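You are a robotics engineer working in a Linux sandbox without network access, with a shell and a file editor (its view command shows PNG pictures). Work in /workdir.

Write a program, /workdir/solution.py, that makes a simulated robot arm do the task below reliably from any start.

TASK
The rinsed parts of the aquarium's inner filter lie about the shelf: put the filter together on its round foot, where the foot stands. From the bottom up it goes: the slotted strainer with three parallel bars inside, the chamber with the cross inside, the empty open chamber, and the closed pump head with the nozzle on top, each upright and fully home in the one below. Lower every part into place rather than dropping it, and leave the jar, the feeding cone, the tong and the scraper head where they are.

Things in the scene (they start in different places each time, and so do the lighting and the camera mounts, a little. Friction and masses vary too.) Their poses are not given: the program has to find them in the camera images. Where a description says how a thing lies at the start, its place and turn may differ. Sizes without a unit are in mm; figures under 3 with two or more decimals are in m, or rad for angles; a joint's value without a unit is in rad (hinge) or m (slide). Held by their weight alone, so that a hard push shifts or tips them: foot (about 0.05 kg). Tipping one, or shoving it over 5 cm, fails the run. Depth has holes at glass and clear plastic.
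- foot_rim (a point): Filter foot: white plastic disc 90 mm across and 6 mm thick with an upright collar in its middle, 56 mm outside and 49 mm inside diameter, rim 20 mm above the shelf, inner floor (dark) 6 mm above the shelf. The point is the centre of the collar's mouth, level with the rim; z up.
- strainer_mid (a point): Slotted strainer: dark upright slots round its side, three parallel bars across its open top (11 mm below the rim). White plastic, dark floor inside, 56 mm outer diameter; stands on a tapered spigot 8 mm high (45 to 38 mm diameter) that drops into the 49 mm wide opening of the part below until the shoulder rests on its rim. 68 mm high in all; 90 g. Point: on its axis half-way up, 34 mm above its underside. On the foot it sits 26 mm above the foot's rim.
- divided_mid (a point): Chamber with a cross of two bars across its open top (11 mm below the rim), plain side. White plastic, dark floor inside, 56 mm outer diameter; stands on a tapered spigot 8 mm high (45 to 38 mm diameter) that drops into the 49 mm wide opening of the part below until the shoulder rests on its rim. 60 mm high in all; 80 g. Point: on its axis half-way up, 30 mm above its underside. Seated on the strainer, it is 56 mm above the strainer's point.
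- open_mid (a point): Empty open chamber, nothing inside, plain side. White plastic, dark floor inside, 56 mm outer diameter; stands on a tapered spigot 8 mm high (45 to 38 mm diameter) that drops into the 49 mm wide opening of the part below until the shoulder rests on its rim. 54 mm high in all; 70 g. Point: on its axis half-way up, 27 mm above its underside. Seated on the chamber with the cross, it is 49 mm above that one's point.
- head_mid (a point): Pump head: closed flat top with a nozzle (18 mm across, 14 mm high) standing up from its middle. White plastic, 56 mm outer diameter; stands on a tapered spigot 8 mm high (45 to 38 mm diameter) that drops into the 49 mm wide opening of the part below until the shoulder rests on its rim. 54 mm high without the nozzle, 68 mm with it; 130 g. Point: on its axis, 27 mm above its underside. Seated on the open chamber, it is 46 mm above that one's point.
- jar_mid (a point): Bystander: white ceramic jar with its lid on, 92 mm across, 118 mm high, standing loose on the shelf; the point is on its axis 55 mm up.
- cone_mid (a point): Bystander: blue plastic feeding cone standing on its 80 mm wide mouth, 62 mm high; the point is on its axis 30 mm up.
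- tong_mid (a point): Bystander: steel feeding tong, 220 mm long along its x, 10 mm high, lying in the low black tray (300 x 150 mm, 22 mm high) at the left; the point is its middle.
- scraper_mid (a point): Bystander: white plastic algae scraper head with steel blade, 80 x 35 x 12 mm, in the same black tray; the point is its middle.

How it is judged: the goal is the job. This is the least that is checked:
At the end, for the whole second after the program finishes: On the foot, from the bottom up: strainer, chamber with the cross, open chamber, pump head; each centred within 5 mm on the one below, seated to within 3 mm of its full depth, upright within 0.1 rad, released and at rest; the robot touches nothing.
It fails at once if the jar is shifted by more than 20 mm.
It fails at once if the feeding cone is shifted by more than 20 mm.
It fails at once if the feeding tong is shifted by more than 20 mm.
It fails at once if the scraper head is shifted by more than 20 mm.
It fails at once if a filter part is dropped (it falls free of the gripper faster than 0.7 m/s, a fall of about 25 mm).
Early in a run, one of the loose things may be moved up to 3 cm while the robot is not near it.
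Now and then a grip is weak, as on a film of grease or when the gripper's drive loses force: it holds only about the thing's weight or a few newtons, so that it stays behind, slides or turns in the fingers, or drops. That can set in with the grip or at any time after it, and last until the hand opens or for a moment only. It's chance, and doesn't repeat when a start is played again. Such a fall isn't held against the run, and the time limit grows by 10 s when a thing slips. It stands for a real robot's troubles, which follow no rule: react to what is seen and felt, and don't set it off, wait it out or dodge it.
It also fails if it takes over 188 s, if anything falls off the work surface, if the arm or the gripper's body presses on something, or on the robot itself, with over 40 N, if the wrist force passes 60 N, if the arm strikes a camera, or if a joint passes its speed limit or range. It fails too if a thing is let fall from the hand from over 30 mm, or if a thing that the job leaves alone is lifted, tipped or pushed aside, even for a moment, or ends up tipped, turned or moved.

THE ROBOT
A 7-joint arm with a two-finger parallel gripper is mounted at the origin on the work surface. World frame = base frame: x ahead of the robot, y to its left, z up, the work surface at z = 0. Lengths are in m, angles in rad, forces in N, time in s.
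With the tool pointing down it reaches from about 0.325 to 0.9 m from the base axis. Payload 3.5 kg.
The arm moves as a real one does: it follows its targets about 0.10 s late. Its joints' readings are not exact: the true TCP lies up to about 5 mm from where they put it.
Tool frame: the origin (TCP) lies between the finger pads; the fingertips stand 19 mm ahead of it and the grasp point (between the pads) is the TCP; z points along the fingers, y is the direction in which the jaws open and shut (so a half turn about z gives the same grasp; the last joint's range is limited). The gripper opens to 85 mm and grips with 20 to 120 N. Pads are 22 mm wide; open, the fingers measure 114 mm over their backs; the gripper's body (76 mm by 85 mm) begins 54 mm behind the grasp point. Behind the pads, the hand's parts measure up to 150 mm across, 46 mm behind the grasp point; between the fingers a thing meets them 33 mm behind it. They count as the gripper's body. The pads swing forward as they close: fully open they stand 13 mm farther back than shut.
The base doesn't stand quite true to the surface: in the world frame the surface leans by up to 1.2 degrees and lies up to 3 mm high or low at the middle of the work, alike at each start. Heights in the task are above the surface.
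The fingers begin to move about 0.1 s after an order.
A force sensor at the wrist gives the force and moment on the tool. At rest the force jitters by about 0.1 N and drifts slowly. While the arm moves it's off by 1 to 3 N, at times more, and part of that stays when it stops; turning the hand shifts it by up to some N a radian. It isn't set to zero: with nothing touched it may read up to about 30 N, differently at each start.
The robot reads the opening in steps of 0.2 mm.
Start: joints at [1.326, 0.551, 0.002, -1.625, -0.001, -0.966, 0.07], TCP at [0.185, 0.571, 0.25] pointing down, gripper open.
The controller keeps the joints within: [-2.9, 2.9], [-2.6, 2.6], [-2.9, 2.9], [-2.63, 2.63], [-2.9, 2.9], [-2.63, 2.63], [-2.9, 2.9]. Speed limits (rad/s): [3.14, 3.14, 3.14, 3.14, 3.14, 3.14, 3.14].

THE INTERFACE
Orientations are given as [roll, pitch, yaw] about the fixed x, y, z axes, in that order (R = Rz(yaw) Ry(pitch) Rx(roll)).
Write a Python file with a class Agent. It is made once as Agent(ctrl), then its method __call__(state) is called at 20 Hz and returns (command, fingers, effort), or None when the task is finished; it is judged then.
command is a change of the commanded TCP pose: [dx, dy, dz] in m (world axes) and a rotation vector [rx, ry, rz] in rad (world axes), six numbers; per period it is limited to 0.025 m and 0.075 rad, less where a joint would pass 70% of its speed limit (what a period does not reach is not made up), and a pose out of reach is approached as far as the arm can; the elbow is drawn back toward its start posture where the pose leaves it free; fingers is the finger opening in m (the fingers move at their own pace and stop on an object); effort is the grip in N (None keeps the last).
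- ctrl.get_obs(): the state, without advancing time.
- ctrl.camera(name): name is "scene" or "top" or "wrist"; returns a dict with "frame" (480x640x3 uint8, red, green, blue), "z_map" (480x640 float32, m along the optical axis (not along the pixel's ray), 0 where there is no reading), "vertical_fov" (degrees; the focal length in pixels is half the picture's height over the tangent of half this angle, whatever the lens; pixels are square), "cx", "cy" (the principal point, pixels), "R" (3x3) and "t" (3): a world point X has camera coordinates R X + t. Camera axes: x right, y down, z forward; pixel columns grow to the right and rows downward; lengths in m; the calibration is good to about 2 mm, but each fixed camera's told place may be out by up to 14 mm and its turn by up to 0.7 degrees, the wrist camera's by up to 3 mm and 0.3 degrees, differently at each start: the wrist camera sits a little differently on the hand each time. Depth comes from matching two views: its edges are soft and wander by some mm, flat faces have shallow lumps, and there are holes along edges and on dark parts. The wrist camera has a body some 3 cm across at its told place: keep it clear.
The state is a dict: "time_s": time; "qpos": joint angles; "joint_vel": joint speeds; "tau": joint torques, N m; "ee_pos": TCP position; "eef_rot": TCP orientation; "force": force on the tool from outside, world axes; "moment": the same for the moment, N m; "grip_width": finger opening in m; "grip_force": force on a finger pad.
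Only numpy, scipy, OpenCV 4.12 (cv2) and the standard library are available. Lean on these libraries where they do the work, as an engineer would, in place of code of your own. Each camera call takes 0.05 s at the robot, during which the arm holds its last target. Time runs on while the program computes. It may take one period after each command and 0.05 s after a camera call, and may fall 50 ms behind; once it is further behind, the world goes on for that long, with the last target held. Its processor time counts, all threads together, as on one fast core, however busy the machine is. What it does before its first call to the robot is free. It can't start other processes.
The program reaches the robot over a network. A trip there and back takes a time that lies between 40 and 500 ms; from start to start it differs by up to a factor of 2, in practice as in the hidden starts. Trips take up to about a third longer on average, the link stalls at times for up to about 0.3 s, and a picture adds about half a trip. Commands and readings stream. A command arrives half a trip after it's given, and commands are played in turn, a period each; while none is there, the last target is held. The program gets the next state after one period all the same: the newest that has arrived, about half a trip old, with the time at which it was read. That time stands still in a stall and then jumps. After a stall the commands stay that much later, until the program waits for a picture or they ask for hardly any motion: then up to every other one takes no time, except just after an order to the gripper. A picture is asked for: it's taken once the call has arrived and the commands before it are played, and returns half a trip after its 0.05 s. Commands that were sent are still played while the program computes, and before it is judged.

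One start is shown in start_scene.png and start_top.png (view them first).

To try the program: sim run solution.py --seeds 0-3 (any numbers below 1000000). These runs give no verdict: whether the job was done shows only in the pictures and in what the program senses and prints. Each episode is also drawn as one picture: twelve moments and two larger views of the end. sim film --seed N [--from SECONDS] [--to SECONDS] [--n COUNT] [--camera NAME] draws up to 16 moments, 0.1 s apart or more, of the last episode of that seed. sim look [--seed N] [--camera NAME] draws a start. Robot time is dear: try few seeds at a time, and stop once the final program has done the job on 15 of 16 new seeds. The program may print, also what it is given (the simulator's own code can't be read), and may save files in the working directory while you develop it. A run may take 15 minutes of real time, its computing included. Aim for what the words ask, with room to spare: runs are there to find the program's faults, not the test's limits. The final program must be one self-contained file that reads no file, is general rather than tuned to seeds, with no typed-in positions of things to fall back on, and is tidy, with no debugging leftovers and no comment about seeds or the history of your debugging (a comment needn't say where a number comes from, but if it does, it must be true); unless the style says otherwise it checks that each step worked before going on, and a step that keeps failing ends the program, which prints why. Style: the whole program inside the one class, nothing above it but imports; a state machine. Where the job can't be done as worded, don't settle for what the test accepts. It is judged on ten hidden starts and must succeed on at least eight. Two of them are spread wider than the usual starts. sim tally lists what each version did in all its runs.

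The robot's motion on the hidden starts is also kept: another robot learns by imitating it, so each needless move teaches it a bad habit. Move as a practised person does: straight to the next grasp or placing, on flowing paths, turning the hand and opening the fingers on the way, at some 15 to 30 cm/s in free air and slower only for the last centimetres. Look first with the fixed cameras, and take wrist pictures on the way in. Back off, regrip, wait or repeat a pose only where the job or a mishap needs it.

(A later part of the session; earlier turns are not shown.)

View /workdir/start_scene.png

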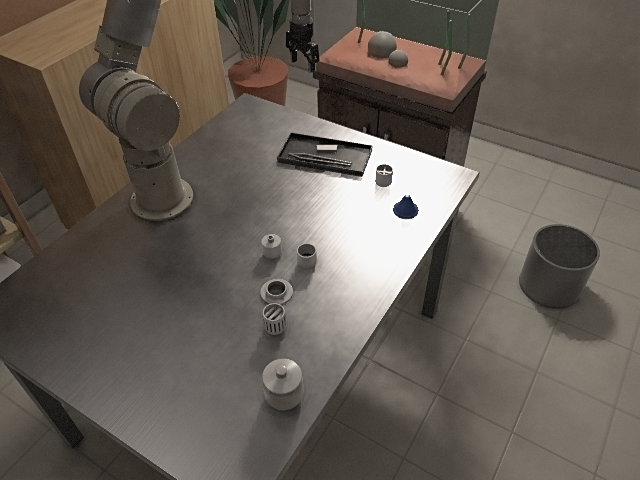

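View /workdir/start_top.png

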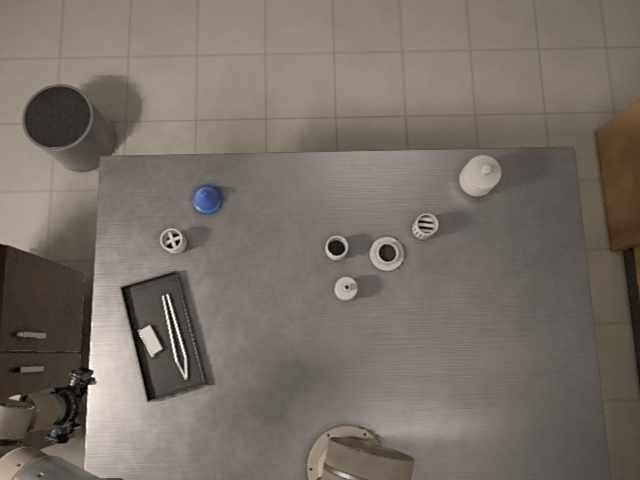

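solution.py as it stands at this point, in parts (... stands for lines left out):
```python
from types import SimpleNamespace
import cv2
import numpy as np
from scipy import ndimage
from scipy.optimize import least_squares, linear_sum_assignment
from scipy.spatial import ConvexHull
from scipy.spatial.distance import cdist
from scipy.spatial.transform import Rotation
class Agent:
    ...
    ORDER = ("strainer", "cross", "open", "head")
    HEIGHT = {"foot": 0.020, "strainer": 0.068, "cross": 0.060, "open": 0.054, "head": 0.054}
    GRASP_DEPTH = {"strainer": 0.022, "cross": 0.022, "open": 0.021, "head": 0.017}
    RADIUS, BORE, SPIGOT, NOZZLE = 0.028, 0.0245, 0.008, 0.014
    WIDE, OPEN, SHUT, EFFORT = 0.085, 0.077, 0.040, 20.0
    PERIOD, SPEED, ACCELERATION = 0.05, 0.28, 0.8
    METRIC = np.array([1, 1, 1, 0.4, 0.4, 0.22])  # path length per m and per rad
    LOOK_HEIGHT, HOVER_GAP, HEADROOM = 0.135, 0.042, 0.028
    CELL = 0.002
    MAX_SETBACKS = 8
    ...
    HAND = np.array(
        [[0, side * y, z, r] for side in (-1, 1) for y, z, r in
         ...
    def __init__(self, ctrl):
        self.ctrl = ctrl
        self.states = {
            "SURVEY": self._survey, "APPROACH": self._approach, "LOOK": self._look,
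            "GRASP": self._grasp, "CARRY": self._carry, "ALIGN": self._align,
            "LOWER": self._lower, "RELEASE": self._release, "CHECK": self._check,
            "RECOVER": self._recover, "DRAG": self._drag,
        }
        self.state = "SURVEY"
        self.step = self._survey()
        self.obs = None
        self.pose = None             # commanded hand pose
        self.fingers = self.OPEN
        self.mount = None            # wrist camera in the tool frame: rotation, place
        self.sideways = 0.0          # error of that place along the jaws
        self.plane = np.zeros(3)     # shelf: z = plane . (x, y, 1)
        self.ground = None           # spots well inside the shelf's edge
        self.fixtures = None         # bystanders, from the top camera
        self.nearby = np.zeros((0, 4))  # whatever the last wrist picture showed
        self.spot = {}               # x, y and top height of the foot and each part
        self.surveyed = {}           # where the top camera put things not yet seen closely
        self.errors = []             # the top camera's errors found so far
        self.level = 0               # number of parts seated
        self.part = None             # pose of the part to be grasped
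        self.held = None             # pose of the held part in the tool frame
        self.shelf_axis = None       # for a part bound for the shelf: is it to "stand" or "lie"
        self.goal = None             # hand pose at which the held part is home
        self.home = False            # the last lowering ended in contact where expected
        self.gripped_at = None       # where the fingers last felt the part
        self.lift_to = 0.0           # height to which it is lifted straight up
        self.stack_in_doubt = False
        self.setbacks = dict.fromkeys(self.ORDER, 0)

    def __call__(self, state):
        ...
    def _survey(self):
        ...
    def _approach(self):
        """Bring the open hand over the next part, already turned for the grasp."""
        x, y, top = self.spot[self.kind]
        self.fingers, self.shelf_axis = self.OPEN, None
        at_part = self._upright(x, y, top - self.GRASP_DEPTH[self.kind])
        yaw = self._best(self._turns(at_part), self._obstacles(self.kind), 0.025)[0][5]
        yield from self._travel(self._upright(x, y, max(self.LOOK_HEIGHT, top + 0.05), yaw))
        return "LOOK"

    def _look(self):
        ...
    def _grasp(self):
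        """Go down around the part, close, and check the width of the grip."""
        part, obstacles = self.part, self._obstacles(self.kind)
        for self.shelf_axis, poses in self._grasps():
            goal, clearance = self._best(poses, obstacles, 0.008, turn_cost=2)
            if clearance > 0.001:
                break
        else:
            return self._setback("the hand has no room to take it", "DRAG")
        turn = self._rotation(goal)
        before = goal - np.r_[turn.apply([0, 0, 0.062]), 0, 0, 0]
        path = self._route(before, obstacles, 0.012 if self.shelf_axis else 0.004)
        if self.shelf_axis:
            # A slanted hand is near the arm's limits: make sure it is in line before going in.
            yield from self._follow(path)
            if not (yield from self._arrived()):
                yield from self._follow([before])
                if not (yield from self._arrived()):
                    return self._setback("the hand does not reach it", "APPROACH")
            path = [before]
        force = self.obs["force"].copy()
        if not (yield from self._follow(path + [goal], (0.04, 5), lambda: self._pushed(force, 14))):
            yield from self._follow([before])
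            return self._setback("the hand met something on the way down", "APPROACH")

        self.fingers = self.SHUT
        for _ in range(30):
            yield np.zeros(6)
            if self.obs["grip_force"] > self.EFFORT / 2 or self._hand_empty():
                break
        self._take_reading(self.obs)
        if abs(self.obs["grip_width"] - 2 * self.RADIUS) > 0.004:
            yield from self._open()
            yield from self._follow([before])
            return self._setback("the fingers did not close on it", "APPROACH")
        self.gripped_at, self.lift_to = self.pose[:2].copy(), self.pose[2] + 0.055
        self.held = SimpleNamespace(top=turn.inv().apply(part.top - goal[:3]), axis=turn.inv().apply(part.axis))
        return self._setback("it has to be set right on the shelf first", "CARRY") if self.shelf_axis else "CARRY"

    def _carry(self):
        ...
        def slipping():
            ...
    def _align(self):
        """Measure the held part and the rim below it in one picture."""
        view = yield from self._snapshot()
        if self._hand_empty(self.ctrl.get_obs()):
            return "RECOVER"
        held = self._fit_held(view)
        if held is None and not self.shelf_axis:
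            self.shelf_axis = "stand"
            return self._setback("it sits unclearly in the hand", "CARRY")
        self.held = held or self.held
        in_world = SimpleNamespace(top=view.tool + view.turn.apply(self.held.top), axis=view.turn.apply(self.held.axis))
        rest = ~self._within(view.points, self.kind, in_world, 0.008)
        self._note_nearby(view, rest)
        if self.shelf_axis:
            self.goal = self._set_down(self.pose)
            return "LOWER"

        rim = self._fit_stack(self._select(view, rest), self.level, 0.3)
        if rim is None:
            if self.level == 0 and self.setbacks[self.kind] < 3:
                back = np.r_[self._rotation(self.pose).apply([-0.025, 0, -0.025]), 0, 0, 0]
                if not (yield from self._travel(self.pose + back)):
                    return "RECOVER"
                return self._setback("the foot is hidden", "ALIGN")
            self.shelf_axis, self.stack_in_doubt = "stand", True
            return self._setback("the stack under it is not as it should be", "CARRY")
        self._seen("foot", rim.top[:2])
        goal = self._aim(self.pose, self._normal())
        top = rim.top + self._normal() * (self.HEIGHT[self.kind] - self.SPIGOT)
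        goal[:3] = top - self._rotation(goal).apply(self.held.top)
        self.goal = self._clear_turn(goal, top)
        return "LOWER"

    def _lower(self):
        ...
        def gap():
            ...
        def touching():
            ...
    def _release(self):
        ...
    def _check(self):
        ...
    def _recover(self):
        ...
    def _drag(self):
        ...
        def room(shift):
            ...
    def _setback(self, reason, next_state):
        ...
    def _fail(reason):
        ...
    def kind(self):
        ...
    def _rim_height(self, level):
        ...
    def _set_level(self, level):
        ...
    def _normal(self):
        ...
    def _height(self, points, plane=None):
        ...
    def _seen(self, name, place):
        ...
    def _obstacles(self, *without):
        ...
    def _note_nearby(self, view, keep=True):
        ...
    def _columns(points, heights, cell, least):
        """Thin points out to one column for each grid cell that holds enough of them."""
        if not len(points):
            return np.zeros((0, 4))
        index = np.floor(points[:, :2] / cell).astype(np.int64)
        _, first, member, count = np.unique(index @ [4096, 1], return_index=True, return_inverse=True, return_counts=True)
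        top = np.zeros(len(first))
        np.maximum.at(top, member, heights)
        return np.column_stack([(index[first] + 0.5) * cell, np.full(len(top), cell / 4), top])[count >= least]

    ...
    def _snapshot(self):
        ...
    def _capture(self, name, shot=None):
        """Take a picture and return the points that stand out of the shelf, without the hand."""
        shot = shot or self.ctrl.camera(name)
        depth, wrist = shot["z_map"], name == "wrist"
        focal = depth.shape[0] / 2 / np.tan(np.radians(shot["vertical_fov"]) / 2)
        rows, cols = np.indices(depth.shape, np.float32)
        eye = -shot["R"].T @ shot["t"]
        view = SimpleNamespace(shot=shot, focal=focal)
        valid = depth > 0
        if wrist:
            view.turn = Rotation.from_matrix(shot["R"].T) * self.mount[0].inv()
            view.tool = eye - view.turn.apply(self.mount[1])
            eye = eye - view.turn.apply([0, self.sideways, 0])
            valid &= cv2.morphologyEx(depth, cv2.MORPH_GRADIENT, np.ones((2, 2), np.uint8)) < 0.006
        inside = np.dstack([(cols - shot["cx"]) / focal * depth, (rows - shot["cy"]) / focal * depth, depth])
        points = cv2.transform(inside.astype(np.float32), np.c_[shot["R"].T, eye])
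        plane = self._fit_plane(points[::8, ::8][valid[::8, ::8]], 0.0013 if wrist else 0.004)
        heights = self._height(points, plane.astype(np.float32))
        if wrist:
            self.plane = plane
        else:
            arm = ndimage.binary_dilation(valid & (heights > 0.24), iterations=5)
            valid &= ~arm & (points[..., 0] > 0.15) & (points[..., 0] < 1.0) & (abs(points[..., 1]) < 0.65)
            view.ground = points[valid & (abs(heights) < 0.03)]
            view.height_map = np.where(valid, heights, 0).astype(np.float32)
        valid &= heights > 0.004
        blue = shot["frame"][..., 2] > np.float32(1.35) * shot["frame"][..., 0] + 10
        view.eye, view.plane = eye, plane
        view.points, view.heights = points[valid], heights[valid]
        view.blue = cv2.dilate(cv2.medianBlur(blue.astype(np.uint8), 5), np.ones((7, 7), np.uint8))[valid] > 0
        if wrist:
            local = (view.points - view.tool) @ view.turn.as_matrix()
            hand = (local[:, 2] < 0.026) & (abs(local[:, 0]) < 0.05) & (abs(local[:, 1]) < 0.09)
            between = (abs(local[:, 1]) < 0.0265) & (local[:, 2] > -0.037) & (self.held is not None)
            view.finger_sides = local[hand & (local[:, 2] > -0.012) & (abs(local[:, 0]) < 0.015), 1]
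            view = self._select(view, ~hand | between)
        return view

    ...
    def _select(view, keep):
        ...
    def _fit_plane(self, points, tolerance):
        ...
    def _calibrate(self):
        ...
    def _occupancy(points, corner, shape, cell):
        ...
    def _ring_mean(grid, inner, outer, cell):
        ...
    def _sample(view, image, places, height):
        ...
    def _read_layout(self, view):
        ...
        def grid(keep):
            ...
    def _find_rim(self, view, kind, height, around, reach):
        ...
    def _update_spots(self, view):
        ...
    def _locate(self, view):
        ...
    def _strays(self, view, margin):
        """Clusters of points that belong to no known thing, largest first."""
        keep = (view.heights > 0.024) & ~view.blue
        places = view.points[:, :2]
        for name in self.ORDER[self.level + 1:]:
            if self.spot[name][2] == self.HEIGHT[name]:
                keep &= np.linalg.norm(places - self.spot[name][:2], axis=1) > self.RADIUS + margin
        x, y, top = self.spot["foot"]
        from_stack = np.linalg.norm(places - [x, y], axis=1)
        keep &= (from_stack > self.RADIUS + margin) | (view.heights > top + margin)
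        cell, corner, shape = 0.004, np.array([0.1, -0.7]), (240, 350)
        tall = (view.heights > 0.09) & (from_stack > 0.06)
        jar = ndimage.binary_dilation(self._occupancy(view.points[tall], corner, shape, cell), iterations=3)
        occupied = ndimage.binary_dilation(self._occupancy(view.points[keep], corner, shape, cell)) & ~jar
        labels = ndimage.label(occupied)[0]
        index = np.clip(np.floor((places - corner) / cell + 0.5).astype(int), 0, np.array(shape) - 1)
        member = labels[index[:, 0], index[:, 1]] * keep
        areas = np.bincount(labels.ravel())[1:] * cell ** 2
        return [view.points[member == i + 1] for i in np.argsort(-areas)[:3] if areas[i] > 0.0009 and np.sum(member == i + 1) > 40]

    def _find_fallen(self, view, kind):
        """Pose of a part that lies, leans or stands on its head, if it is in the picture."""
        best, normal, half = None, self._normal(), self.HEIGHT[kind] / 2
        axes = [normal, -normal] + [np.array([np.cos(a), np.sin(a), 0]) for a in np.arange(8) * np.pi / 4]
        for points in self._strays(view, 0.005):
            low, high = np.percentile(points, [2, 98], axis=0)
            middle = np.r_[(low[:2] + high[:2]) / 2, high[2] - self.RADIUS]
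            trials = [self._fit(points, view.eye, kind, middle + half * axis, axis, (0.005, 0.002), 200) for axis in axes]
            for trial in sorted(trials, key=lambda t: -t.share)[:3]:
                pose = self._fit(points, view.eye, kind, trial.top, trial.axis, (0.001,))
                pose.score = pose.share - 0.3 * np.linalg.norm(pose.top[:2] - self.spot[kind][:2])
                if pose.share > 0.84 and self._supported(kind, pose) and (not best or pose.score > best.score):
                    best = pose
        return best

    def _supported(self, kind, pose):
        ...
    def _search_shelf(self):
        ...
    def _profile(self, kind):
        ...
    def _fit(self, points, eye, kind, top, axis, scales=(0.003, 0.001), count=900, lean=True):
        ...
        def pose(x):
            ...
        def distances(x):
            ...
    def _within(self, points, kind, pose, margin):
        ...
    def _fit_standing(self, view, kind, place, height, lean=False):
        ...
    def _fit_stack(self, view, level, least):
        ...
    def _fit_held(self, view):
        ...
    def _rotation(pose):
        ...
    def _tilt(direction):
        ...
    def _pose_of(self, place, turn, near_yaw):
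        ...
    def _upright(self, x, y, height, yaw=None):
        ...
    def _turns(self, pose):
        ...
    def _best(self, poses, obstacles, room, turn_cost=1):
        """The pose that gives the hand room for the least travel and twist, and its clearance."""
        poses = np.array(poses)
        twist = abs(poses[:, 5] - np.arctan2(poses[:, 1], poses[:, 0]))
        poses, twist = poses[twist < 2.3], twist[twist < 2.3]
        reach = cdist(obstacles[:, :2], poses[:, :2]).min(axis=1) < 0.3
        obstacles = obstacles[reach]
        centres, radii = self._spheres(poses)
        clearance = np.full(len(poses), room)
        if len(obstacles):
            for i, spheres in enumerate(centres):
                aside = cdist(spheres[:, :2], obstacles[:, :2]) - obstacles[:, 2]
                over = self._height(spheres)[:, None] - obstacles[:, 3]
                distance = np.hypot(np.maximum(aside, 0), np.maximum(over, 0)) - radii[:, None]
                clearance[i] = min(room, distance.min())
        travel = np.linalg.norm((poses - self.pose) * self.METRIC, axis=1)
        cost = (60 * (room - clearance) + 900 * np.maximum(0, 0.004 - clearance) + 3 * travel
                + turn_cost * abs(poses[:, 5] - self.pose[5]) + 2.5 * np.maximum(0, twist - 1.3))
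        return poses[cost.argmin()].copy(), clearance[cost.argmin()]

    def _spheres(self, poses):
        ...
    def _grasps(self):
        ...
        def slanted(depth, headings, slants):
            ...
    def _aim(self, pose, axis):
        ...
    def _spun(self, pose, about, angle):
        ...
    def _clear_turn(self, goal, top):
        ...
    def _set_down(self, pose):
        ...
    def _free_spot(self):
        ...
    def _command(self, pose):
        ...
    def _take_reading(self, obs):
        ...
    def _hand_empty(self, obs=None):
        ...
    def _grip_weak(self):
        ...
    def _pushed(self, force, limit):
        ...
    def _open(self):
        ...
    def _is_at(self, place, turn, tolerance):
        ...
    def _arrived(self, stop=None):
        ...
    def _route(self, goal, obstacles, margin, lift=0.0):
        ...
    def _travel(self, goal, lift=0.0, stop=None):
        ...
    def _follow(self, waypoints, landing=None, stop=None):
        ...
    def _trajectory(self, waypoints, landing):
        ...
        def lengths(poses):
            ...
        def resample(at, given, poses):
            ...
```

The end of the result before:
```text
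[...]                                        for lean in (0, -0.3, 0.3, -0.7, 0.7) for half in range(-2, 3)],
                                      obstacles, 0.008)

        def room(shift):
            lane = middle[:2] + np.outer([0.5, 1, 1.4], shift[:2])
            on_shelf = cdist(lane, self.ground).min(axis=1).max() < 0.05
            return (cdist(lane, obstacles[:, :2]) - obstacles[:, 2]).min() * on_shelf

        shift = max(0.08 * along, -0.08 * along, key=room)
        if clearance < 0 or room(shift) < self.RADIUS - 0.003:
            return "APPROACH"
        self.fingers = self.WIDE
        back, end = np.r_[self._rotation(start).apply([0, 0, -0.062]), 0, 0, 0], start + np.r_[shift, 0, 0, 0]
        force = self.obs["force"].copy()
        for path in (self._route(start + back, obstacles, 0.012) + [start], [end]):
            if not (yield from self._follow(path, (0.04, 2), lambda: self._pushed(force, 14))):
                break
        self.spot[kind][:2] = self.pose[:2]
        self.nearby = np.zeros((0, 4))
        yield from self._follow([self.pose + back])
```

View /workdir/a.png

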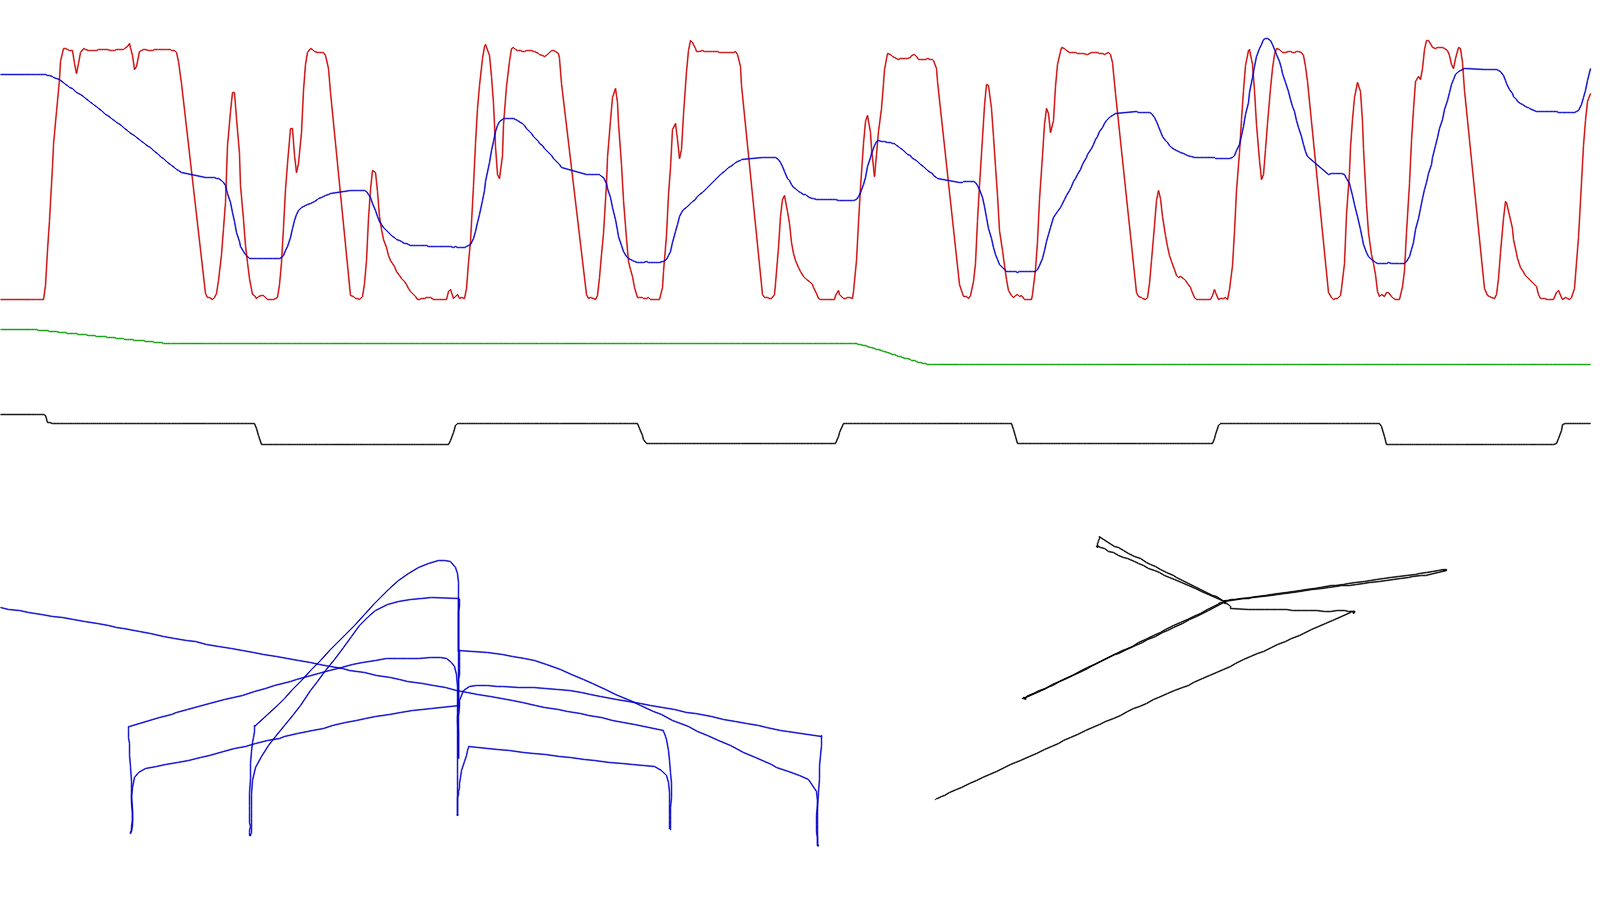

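```bash
cd /workdir; python3 - <<'E'
s=open('solution.py').read()
def rep(a,b,n=1):
    global s
    assert s.count(a)==n,(s.count(a),a)
    s=s.replace(a,b)
rep('''        self._note_nearby(view, rest)
''','''        self._note_nearby(view, rest & (np.linalg.norm(view.points - view.tool, axis=1) > 0.065))
''')
rep('''            if self.obs["grip_force"] > self.EFFORT / 2 or self._hand_empty():
''','''            gripped = self.obs["grip_force"] > 2 and self.obs["grip_width"] < 2 * self.RADIUS + 0.003
            if gripped or self._hand_empty():
''')
rep('''        for self.shelf_axis, poses in self._grasps():
            goal, clearance = self._best(poses, obstacles, 0.008, turn_cost=2)
            if clearance > 0.001:
                break
''','''        for shelf_axis, poses in self._grasps():
            goal, clearance = self._best(poses, obstacles, 0.008, turn_cost=2)
            if clearance > 0.001:
                self.shelf_axis = shelf_axis
                break
''')
rep('''        poses, twist = poses[twist < 2.3], twist[twist < 2.3]
''','''        allowed = twist <= max(2.3, twist.min())
        poses, twist = poses[allowed], twist[allowed]
''')
rep('''        _, first, member, count = np.unique(index @ [4096, 1], return_index=True, return_inverse=True, return_counts=True)''','''        _, first, member, count = np.unique(index @ [4096, 1], return_index=True, return_inverse=True,
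                                            return_counts=True)''')
rep('''        return [view.points[member == i + 1] for i in np.argsort(-areas)[:3] if areas[i] > 0.0009 and np.sum(member == i + 1) > 40]''','''        clusters = [view.points[member == i + 1] for i in np.argsort(-areas)[:3] if areas[i] > 0.0009]
        return [points for points in clusters if len(points) > 40]''')
rep('''            trials = [self._fit(points, view.eye, kind, middle + half * axis, axis, (0.005, 0.002), 200) for axis in axes]''','''            trials = [self._fit(points, view.eye, kind, middle + half * axis, axis, (0.005, 0.002), 200)
                      for axis in axes]''')
rep('''np.ones((7, 7), np.uint8))[valid] > 0''','''np.ones((7, 7), np.uint8))[valid] > 0''')
s=s.replace("shelf_axis","shelf_goal")
open('solution.py','w').write(s)
E
sed -i 's/shelf_axis/shelf_goal/' droptail.py
awk 'length>120{print FNR": "length}' solution.py; rm data/r_*; cat solution.py devtail.py > dev.py; sim run dev.py --seeds 30-33 | grep -v "drawn\|ALIGN (arr"; sed -n 345,720p solution.py
```

```text
seed 30: ran (35.23 s, 0.99 s of it while the program computed)
  peaks (forces smoothed over 0.04 s; joint_speed as a share of its limit): {'wrist_N': 15.33, 'joint_speed': 0.36}
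  printed:
      8.8 strainer held [ -1.4   0.  -21.6] [-0.005  0.005] err [-0.   0.  -0.7] home True -> RELEASE q7 -0.5
      14.9 cross held [ -0.9  -0.1 -21.7] [ 0.001 -0.001] err [-0.1 -0.4 -0.1] home True -> RELEASE q7 -0.5
      23.3 open held [ -0.9  -0.  -20.8] [0.003 0.002] err [-0.4  0.2 -0.1] home True -> RELEASE q7 0.7
      32.5 head held [ -0.5   0.  -16.8] [-0.004  0.003] err [-0.1  0.3 -0.2] home True -> RELEASE q7 0.8
        stack 4 CHECK (array([461.9, 232.7]), 'dh', np.float64(0.4), np.float64(0.96), array([-0.003,  0.002]))
    The filter is assembled.
    APP0.0 GRA3.8 CAR5.5 LOW6.9 REL8.8 APP9.2 GRA10.4 CAR12.1 LOW13.3 REL14.9 APP15.3 GRA17.6 CAR19.5 LOW21.5 REL23.3 APP23.7 GRA26.4 CAR28.1 LOW30.8 REL32.5 CHE32.8 DON33.5
    tag 2.373 DONE
seed 31: ran (33.79 s, 1.64 s of it while the program computed)
  peaks (forces smoothed over 0.04 s; joint_speed as a share of its limit): {'wrist_N': 11.92, 'joint_speed': 0.21}
  printed:
      8.6 strainer held [ -0.2  -0.1 -21. ] [-0.003  0.001] err [ 0.3 -0.5 -0.3] home True -> RELEASE q7 -0.9
      17.2 cross held [  0.4  -0.  -21.6] [0.001 0.002] err [-0.6  0.3 -0.1] home True -> RELEASE q7 -0.6
      23.8 open held [ -0.3  -0.1 -20.7] [ 0.006 -0.   ] err [-0.5 -0.4  0. ] home True -> RELEASE q7 -0.6
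      30.9 head held [  0.4  -0.1 -16.7] [-0.006  0.001] err [-0.6  0.2 -0.1] home True -> RELEASE q7 -0.6
        stack 4 CHECK (array([625.3, 156.4]), 'dh', np.float64(0.3), np.float64(0.96), array([-0.001, -0.001]))
    The filter is assembled.
    APP0.0 GRA3.4 CAR5.1 LOW6.9 REL8.6 APP9.1 GRA11.4 CAR13.4 LOW15.6 REL17.2 APP17.5 GRA19.1 CAR20.7 LOW22.3 REL23.8 APP24.1 GRA25.9 CAR27.5 LOW29.3 REL30.9 CHE31.3 DON32.0
    tag 11.668 DONE
seed 32: ran (37.23 s, 1.77 s of it while the program computed)
  peaks (forces smoothed over 0.04 s; joint_speed as a share of its limit): {'wrist_N': 17.99, 'joint_speed': 0.2}
  printed:
      10.0 strainer held [ -0.5   0.1 -21.5] [-0.005  0.003] err [-0.3 -0.7 -0.3] home True -> RELEASE q7 -1.1
      17.8 cross held [  0.5  -0.1 -22.4] [-0.003  0.   ] err [-0.5  0.2  0.1] home True -> RELEASE q7 -1.0
      25.8 open held [  0.3  -0.1 -21.3] [0.002 0.002] err [-0.5  0.3  0.1] home True -> RELEASE q7 -0.6
      34.1 head held [ -1.   -0.2 -16.3] [-0.005 -0.001] err [-0.4 -0.8  0.2] home True -> RELEASE q7 -1.3
        stack 4 CHECK (array([482.7,  72.6]), 'dh', np.float64(0.8), np.float64(0.96), array([-0.002, -0.006]))
    The filter is assembled.
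    APP0.0 GRA4.6 CAR6.6 LOW7.8 REL10.0 APP10.4 GRA12.2 CAR14.2 LOW16.0 REL17.8 APP18.2 GRA20.1 CAR22.1 LOW24.1 REL25.8 APP26.3 GRA28.4 CAR30.5 LOW32.4 REL34.1 CHE34.5 DON35.2
    tag 4.538 DONE
seed 33: ran (34.43 s, 1.85 s of it while the program computed)
  peaks (forces smoothed over 0.04 s; joint_speed as a share of its limit): {'wrist_N': 14.7, 'joint_speed': 0.26}
  printed:
      11.3 strainer held [ -0.2   0.  -20.5] [-0.003  0.002] err [ 0.1  0.1 -1.2] home True -> RELEASE q7 -1.0
      17.6 cross held [ -1.7   0.1 -21.4] [-0.001  0.007] err [-0.5  0.1 -0.8] home True -> RELEASE q7 -0.3
      24.6 open held [ -1.   -0.  -19.6] [0.004 0.002] err [-0.8 -0.6 -0.5] home True -> RELEASE q7 -1.3
      WEAK 28.16 CARRY 10.051513915784653 0.055772
       forces [10.1] 1
      31.7 head held [ -0.8   0.  -13.2] [-0.018  0.001] err [-0.2 -0.7 -0.9] home True -> RELEASE q7 -1.3
        stack 4 CHECK (array([520.5, -27.1]), 'dh', np.float64(-1.0), np.float64(0.96), array([-0.002,  0.002]))
    The filter is assembled.
    APP0.0 GRA5.6 CAR7.6 LOW9.3 REL11.3 APP11.6 GRA13.0 CAR14.7 LOW15.9 REL17.6 APP18.0 GRA19.9 CAR21.6 LOW23.1 REL24.6 APP24.9 GRA26.6 CAR28.2 LOW29.9 REL31.7 CHE32.0 DON32.7
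    tag 0.633 DONE
4 run
        self.spot[kind][:2] = self.pose[:2]
        self.nearby = np.zeros((0, 4))
        yield from self._follow([self.pose + back])
        return "APPROACH"

    def _setback(self, reason, next_state):
        self.setbacks[self.kind] += 1
        if self.setbacks[self.kind] > self.MAX_SETBACKS:
            return self._fail(f"{self.kind}: too many tries, in the last one {reason}")
        print(f"{self.kind}: {reason}")
        return next_state

    @staticmethod
    def _fail(reason):
        print(f"Stopped: {reason}.")
        return "FAILED"

    # ------------------------------------------------------- what stands where

    @property
    def kind(self):
        """The part that goes on next."""
        return self.ORDER[self.level]

    def _rim_height(self, level):
        return self.HEIGHT["foot"] + sum(self.HEIGHT[kind] - self.SPIGOT for kind in self.ORDER[:level])

    def _set_level(self, level):
        self.level = level
        self.spot["foot"][2] = self._rim_height(level)

    def _normal(self):
        normal = np.r_[-self.plane[:2], 1]
        return normal / np.linalg.norm(normal)

    def _height(self, points, plane=None):
        plane = self.plane if plane is None else plane
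        return points[..., 2] - points[..., 0] * plane[0] - points[..., 1] * plane[1] - plane[2]

    def _seen(self, name, place):
        """Record a close sighting; a first one also corrects all that the top camera placed."""
        self.spot[name][:2] = place
        if name in self.surveyed:
            old = np.median(self.errors, axis=0) if self.errors else np.zeros(2)
            self.errors.append(place - self.surveyed.pop(name))
            change = np.median(self.errors, axis=0) - old
            self.fixtures[:, :2] += change
            for other in self.surveyed:
                self.spot[other][:2] += change

    def _obstacles(self, *without):
        """All known columns, less the named things."""
        columns = []
        nearby = self.nearby
        for name in ("foot",) + self.ORDER[self.level:]:
            x, y, top = self.spot[name]
            if name not in without:
                columns.append([x, y, self.RADIUS, top + self.NOZZLE * (name == "head")])
            elif name == "foot":
                nearby = nearby[np.linalg.norm(nearby[:, :2] - [x, y], axis=1) > 0.04]
        return np.vstack([self.fixtures, nearby, np.reshape(columns, (-1, 4))])

    def _note_nearby(self, view, keep=True):
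        keep = keep & (view.heights > 0.012)
        self.nearby = self._columns(view.points[keep], view.heights[keep], 0.008, 6)

    @staticmethod
    def _columns(points, heights, cell, least):
        """Thin points out to one column for each grid cell that holds enough of them."""
        if not len(points):
            return np.zeros((0, 4))
        index = np.floor(points[:, :2] / cell).astype(np.int64)
        _, first, member, count = np.unique(index @ [4096, 1], return_index=True, return_inverse=True,
                                            return_counts=True)
        top = np.zeros(len(first))
        np.maximum.at(top, member, heights)
        return np.column_stack([(index[first] + 0.5) * cell, np.full(len(top), cell / 4), top])[count >= least]

    # ----------------------------------------------------------------- pictures

    def _snapshot(self):
        """A wrist picture, taken again from rest if the arm is not where it was sent."""
        view = self._capture("wrist")
        if not self._is_at(view.tool, view.turn, 0.009):
            yield from self._arrived()
            view = self._capture("wrist")
        return view

    def _capture(self, name, shot=None):
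        """Take a picture and return the points that stand out of the shelf, without the hand."""
        shot = shot or self.ctrl.camera(name)
        depth, wrist = shot["z_map"], name == "wrist"
        focal = depth.shape[0] / 2 / np.tan(np.radians(shot["vertical_fov"]) / 2)
        rows, cols = np.indices(depth.shape, np.float32)
        eye = -shot["R"].T @ shot["t"]
        view = SimpleNamespace(shot=shot, focal=focal)
        valid = depth > 0
        if wrist:
            view.turn = Rotation.from_matrix(shot["R"].T) * self.mount[0].inv()
            view.tool = eye - view.turn.apply(self.mount[1])
            eye = eye - view.turn.apply([0, self.sideways, 0])
            valid &= cv2.morphologyEx(depth, cv2.MORPH_GRADIENT, np.ones((2, 2), np.uint8)) < 0.006
        inside = np.dstack([(cols - shot["cx"]) / focal * depth, (rows - shot["cy"]) / focal * depth, depth])
        points = cv2.transform(inside.astype(np.float32), np.c_[shot["R"].T, eye])
        plane = self._fit_plane(points[::8, ::8][valid[::8, ::8]], 0.0013 if wrist else 0.004)
        heights = self._height(points, plane.astype(np.float32))
        if wrist:
            self.plane = plane
        else:
            arm = ndimage.binary_dilation(valid & (heights > 0.24), iterations=5)
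            valid &= ~arm & (points[..., 0] > 0.15) & (points[..., 0] < 1.0) & (abs(points[..., 1]) < 0.65)
            view.ground = points[valid & (abs(heights) < 0.03)]
            view.height_map = np.where(valid, heights, 0).astype(np.float32)
        valid &= heights > 0.004
        blue = shot["frame"][..., 2] > np.float32(1.35) * shot["frame"][..., 0] + 10
        view.eye, view.plane = eye, plane
        view.points, view.heights = points[valid], heights[valid]
        view.blue = cv2.dilate(cv2.medianBlur(blue.astype(np.uint8), 5), np.ones((7, 7), np.uint8))[valid] > 0
        if wrist:
            local = (view.points - view.tool) @ view.turn.as_matrix()
            hand = (local[:, 2] < 0.026) & (abs(local[:, 0]) < 0.05) & (abs(local[:, 1]) < 0.09)
            between = (abs(local[:, 1]) < 0.0265) & (local[:, 2] > -0.037) & (self.held is not None)
            view.finger_sides = local[hand & (local[:, 2] > -0.012) & (abs(local[:, 0]) < 0.015), 1]
            view = self._select(view, ~hand | between)
        return view

    @staticmethod
    def _select(view, keep):
        return SimpleNamespace(**{**vars(view), "points": view.points[keep],
                                  "heights": view.heights[keep], "blue": view.blue[keep]})

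    def _fit_plane(self, points, tolerance):
        """The shelf's plane by consensus, or the last one if too little of it shows."""
        points = points[(abs(points[:, 2]) < 0.05) & (points[:, 0] > 0.1)].astype(float)
        if len(points) < 300:
            return self.plane
        design, z = np.c_[points[:, :2], np.ones(len(points))], points[:, 2]
        picks = np.random.default_rng(0).integers(len(points), size=(60, 3))
        planes = (np.linalg.pinv(design[picks]) @ z[picks][..., None])[..., 0]
        plane = planes[np.argmax((abs(planes @ design.T - z) < tolerance).sum(axis=1))]
        for _ in range(3):
            near = abs(design @ plane - z) < 1.3 * tolerance
            plane = np.linalg.lstsq(design[near], z[near], rcond=None)[0]
        return plane

    def _calibrate(self):
        """With the arm at rest, relate the wrist camera to the hand and centre it on the fingers."""
        shot = self.ctrl.camera("wrist")
        self._take_reading(self.ctrl.get_obs())
        back = self._rotation(self.pose).inv()
        self.mount = (back * Rotation.from_matrix(shot["R"].T), back.apply(-shot["R"].T @ shot["t"] - self.pose[:3]))
        sides = self._capture("wrist", shot).finger_sides
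        left, right = sides[sides < -0.02], sides[sides > 0.02]
        if min(len(left), len(right)) > 50:
            self.sideways = np.clip((np.percentile(left, 75) + np.percentile(right, 25)) / 2, -0.004, 0.004)
        self.plane = np.zeros(3)

    @staticmethod
    def _occupancy(points, corner, shape, cell):
        index = np.floor((points[:, :2] - corner) / cell + 0.5).astype(int)
        index = index[((index >= 0) & (index < shape)).all(axis=1)]
        grid = np.zeros(shape, np.float32)
        grid[index[:, 0], index[:, 1]] = 1
        return grid

    @staticmethod
    def _ring_mean(grid, inner, outer, cell):
        """Mean of the grid over a ring around each cell."""
        reach = int(outer / cell) + 1
        radius = np.hypot(*np.mgrid[-reach:reach + 1, -reach:reach + 1]) * cell
        kernel = ((radius >= inner) & (radius <= outer)).astype(np.float32)
        return cv2.filter2D(grid, -1, kernel / kernel.sum(), borderType=cv2.BORDER_CONSTANT)

    @staticmethod
    def _sample(view, image, places, height):
        """The image's values at places that lie at one height above the shelf."""
        z = places @ view.plane[:2] + view.plane[2] + height
        x, y, depth = np.moveaxis(np.dstack([places, z]) @ view.shot["R"].T + view.shot["t"], -1, 0)
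        cols, rows = view.focal * x / depth + view.shot["cx"], view.focal * y / depth + view.shot["cy"]
        return cv2.remap(image, cols.astype(np.float32), rows.astype(np.float32), cv2.INTER_LINEAR)

    def _read_layout(self, view):
        """Find and name the foot and the parts in the top picture; the rest are obstacles."""
        cell, corner, shape = 0.004, np.array([0.15, -0.65]), (212, 325)
        places = corner + np.moveaxis(np.indices(shape), 0, -1) * cell
        grey = cv2.cvtColor(view.shot["frame"], cv2.COLOR_RGB2GRAY).astype(np.float32)

        def grid(keep):
            return self._occupancy(view.points[keep], corner, shape, cell)

        # Parts: white rings of the right size and height with free space around them.
        raised = grid((view.heights > 0.025) & ~view.blue)
        score = self._ring_mean(raised, 0.017, 0.027, cell) - self._ring_mean(raised, 0.036, 0.046, cell)
        score[self._ring_mean(grid(view.heights > 0.082), 0, 0.03, cell) > 0.03] = 0
        centres, features = [], []
        patch = np.moveaxis(np.mgrid[-15:16, -15:16], 0, -1) * self.CELL
        radius = np.linalg.norm(patch, axis=-1)
        while score.max() > 0.3 and len(centres) < 8:
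            centre, strength = places.reshape(-1, 2)[score.argmax()], score.max()
            score[np.linalg.norm(places - centre, axis=-1) < 0.05] = 0
            distance = np.linalg.norm(view.points[:, :2] - centre, axis=1)
            top = np.percentile(view.heights[distance < 0.032], 90)
            middle = np.median(self._sample(view, view.height_map, centre + patch, top)[radius < 0.012])
            gx, gy = (g[radius < 0.016] for g in np.gradient(self._sample(view, grey, centre + patch, top)))
            stripes = abs(np.sum((gx + 1j * gy) ** 2)) / np.sum(gx ** 2 + gy ** 2 + 1)
            centres.append(centre)
            features.append([top, middle, stripes, min(strength, 0.6)])
        if len(centres) < len(self.ORDER):
            return False
        # Rim and middle heights as this camera's soft depth shows them, stripes, ring score.
        typical = np.array([[0.053, 0.043, 0.85, 0.6], [0.046, 0.036, 0.15, 0.6],
                            [0.039, 0.013, 0.25, 0.6], [0.060, 0.059, 0.20, 0.6]])
        spread = np.array([0.005, 0.008, 0.25, 0.1])
        chosen = linear_sum_assignment(cdist(typical / spread, np.array(features) / spread, "sqeuclidean"))[1]
        spots = {kind: np.r_[centres[i], self.HEIGHT[kind]] for kind, i in zip(self.ORDER, chosen)}

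        # Foot: a dark round floor in a white disc, low, with a raised collar.
        flat = self._sample(view, grey, places, 0.013)
        relief = self._sample(view, view.height_map, places, 0.013)
        floor, disc = self._ring_mean(flat, 0, 0.018, cell), self._ring_mean(flat, 0.027, 0.042, cell)
        collar = self._ring_mean(relief, 0.020, 0.030, cell) - self._ring_mean(relief, 0.052, 0.062, cell)
        score = (disc - floor) / (disc + 10) * np.clip(collar / 0.008, 0, 1)
        score[(self._ring_mean(raised, 0, 0.035, cell) > 0.1) | (self._ring_mean(relief, 0, 0.04, cell) < 0.003)] = 0
        if score.max() < 0.25:
            return False
        spots["foot"] = np.r_[places.reshape(-1, 2)[score.argmax()], self.HEIGHT["foot"]]

        self.spot = spots
        self.surveyed = {name: spot[:2].copy() for name, spot in spots.items()}
        other = (cdist(view.points[:, :2], list(self.surveyed.values())).min(axis=1) > 0.042) & (view.heights > 0.012)
        self.fixtures = self._columns(view.points[other], view.heights[other] + 0.005, 0.012, 4)
        ground = ndimage.binary_fill_holes(self._occupancy(view.ground, corner, shape, cell))
        self.ground = places[::5, ::5][(ndimage.distance_transform_edt(ground) * cell > 0.08)[::5, ::5]]
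        return True

    def _find_rim(self, view, kind, height, around, reach):
        """Best place for a level rim at this height, and the share of the rim seen there."""
        cells = int((reach + 0.04) / self.CELL)
        corner, shape = around - cells * self.CELL, (2 * cells + 1,) * 2
        level = self._occupancy(view.points[abs(view.heights - height) < 0.004], corner, shape, self.CELL)
        higher = self._occupancy(view.points[view.heights > height + 0.005], corner, shape, self.CELL)
        filled = self._ring_mean(level, 0.012, 0.021, self.CELL)
        score = self._ring_mean(level, 0.0245, 0.0275, self.CELL)
        score *= np.minimum(1, 1.4 * filled) if kind == "head" else 1 - filled
        score -= 1.5 * self._ring_mean(higher, 0.023, 0.029, self.CELL)
        best = np.unravel_index(score.argmax(), shape)
        return corner + np.array(best) * self.CELL, score[best]

    def _update_spots(self, view):
        """Update the things seen standing on the shelf, and return their poses."""
        loose = self.ORDER[self.level:]
        found = {}
        for name in loose + ("foot",) * (self.level == 0):
            place, share = self._find_rim(view, name, self.HEIGHT[name], self.pose[:2], 0.16)
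            pose = share > 0.6 and self._fit_standing(view, name, place, self.HEIGHT[name])
            if pose:
                found[name] = pose
        for name, pose in found.items():
            place = pose.top[:2]
            for other in loose:
                mixed_up = (other not in found and name != "foot"
                            and np.linalg.norm(self.spot[other][:2] - place) < 0.04
                            and np.linalg.norm(self.spot[name][:2] - place) > 0.06)
                if mixed_up and name in self.surveyed and other in self.surveyed:
                    self.spot[other][:2] = self.spot[name][:2]
                    self.surveyed[name], self.surveyed[other] = self.surveyed[other], self.surveyed[name]
            self._seen(name, place)
            self.spot[name][2] = self.HEIGHT[name]
        return found

    def _locate(self, view):
        """Pose of the next part, however it stands or lies; its spot is updated."""
        kind = self.kind
        pose = self._update_spots(view).get(kind) or self._find_fallen(view, kind)
        if pose:
            self._note_nearby(view, ~self._within(view.points, kind, pose, 0.008))
            middle = pose.top - pose.axis * self.HEIGHT[kind] / 2
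            self.spot[kind] = np.r_[middle[:2], self._height(middle) + self.HEIGHT[kind] / 2]
        return pose

    def _strays(self, view, margin):
        """Clusters of points that belong to no known thing, largest first."""
        keep = (view.heights > 0.024) & ~view.blue
        places = view.points[:, :2]
        for name in self.ORDER[self.level + 1:]:
            if self.spot[name][2] == self.HEIGHT[name]:
                keep &= np.linalg.norm(places - self.spot[name][:2], axis=1) > self.RADIUS + margin
        x, y, top = self.spot["foot"]
        from_stack = np.linalg.norm(places - [x, y], axis=1)
        keep &= (from_stack > self.RADIUS + margin) | (view.heights > top + margin)
        cell, corner, shape = 0.004, np.array([0.1, -0.7]), (240, 350)
        tall = (view.heights > 0.09) & (from_stack > 0.06)
        jar = ndimage.binary_dilation(self._occupancy(view.points[tall], corner, shape, cell), iterations=3)
        occupied = ndimage.binary_dilation(self._occupancy(view.points[keep], corner, shape, cell)) & ~jar
        labels = ndimage.label(occupied)[0]
        index = np.clip(np.floor((places - corner) / cell + 0.5).astype(int), 0, np.array(shape) - 1)
        member = labels[index[:, 0], index[:, 1]] * keep
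        areas = np.bincount(labels.ravel())[1:] * cell ** 2
        clusters = [view.points[member == i + 1] for i in np.argsort(-areas)[:3] if areas[i] > 0.0009]
        return [points for points in clusters if len(points) > 40]

    def _find_fallen(self, view, kind):
        """Pose of a part that lies, leans or stands on its head, if it is in the picture."""
        best, normal, half = None, self._normal(), self.HEIGHT[kind] / 2
        axes = [normal, -normal] + [np.array([np.cos(a), np.sin(a), 0]) for a in np.arange(8) * np.pi / 4]
        for points in self._strays(view, 0.005):
            low, high = np.percentile(points, [2, 98], axis=0)
            middle = np.r_[(low[:2] + high[:2]) / 2, high[2] - self.RADIUS]
            trials = [self._fit(points, view.eye, kind, middle + half * axis, axis, (0.005, 0.002), 200)
                      for axis in axes]
            for trial in sorted(trials, key=lambda t: -t.share)[:3]:
                pose = self._fit(points, view.eye, kind, trial.top, trial.axis, (0.001,))
                pose.score = pose.share - 0.3 * np.linalg.norm(pose.top[:2] - self.spot[kind][:2])
                if pose.share > 0.84 and self._supported(kind, pose) and (not best or pose.score > best.score):
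                    best = pose
        return best

    def _supported(self, kind, pose):
        """Whether a part in this pose would rest on the shelf, the tray or the stack."""
        radius, z = self._profile(kind).reshape(-1, 2).T
        rise = pose.axis @ self._normal()
        lowest = self._height(pose.top) + np.min(z * rise - radius * np.sqrt(max(0, 1 - rise ** 2)))
        on_stack = np.linalg.norm(pose.top[:2] - self.spot["foot"][:2]) < 0.06
        return lowest > -0.004 and (lowest < 0.012 or on_stack)

    def _search_shelf(self):
        """Look for the next part all over the shelf with the fixed cameras."""
        for name in ("scene", "top"):
            for points in self._strays(self._capture(name), 0.028):
                place = np.median(points[:, :2], axis=0)
                if cdist([place], self.ground).min() < 0.09 and np.linalg.norm(place - self.pose[:2]) > 0.03:
                    self.spot[self.kind] = np.r_[place, self.HEIGHT[self.kind]]
                    return

    # -------------------------------------------------------- fitting the parts

    def _profile(self, kind):
        """The outline as segments (radius, height from the top), the solid to their right."""
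        height, outer, bore = self.HEIGHT[kind], self.RADIUS - 0.0004, self.BORE
        if kind == "foot":
            line = [(0, -0.0133), (bore, -0.0133), (bore, 0), (outer, 0), (outer, -0.014), (0.045, -0.014)]
        else:
            if kind == "head":
                line = [(0, self.NOZZLE), (0.009, self.NOZZLE), (0.009, 0)]
            else:
                line = [(0, 0.014 - height), (bore, 0.014 - height), (bore, 0)]
            shoulder = self.SPIGOT - height
            line += [(outer, 0), (outer, shoulder), (0.0225, shoulder), (0.019, -height), (0, -height)]
        segments = list(zip(line, line[1:]))
        if kind in ("strainer", "cross"):
            segments.append(((0, -0.011), (bore, -0.011)))
        return np.array(segments)

    def _fit(self, points, eye, kind, top, axis, scales=(0.003, 0.001), count=900, lean=True):
        """Fit the part's shape to points; share is the part of them that lies on it."""
        points = points[::max(1, len(points) // count)].astype(float)
        sight = eye - points
        sight /= np.linalg.norm(sight, axis=1, keepdims=True)
        (r0, z0), (r1, z1) = self._profile(kind).transpose(1, 2, 0)[..., None]
        dr, dz = r1 - r0, z1 - z0
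        length = np.hypot(dr, dz)
        across = np.linalg.svd(axis[None])[2][1:]

        def pose(x):
            leaning = axis + 30 * x[3:] @ across if lean else axis
            return top + x[:3], leaning / np.linalg.norm(leaning)

        def distances(x):
            origin, direction = pose(x)
            z = (points - origin) @ direction
            outward = points - origin - z[:, None] * direction
            r = np.sqrt(np.einsum("ij,ij->i", outward, outward)) + 1e-9
            facing = (dr * (sight @ direction) - dz * np.einsum("ij,ij->i", sight, outward) / r) / length
            along = np.clip(((r - r0) * dr + (z - z0) * dz) / length ** 2, 0, 1)
            squared = (r - r0 - along * dr) ** 2 + (z - z0 - along * dz) ** 2
            return np.sqrt(np.where(facing > -0.05, squared, 0.01).min(axis=0))
```

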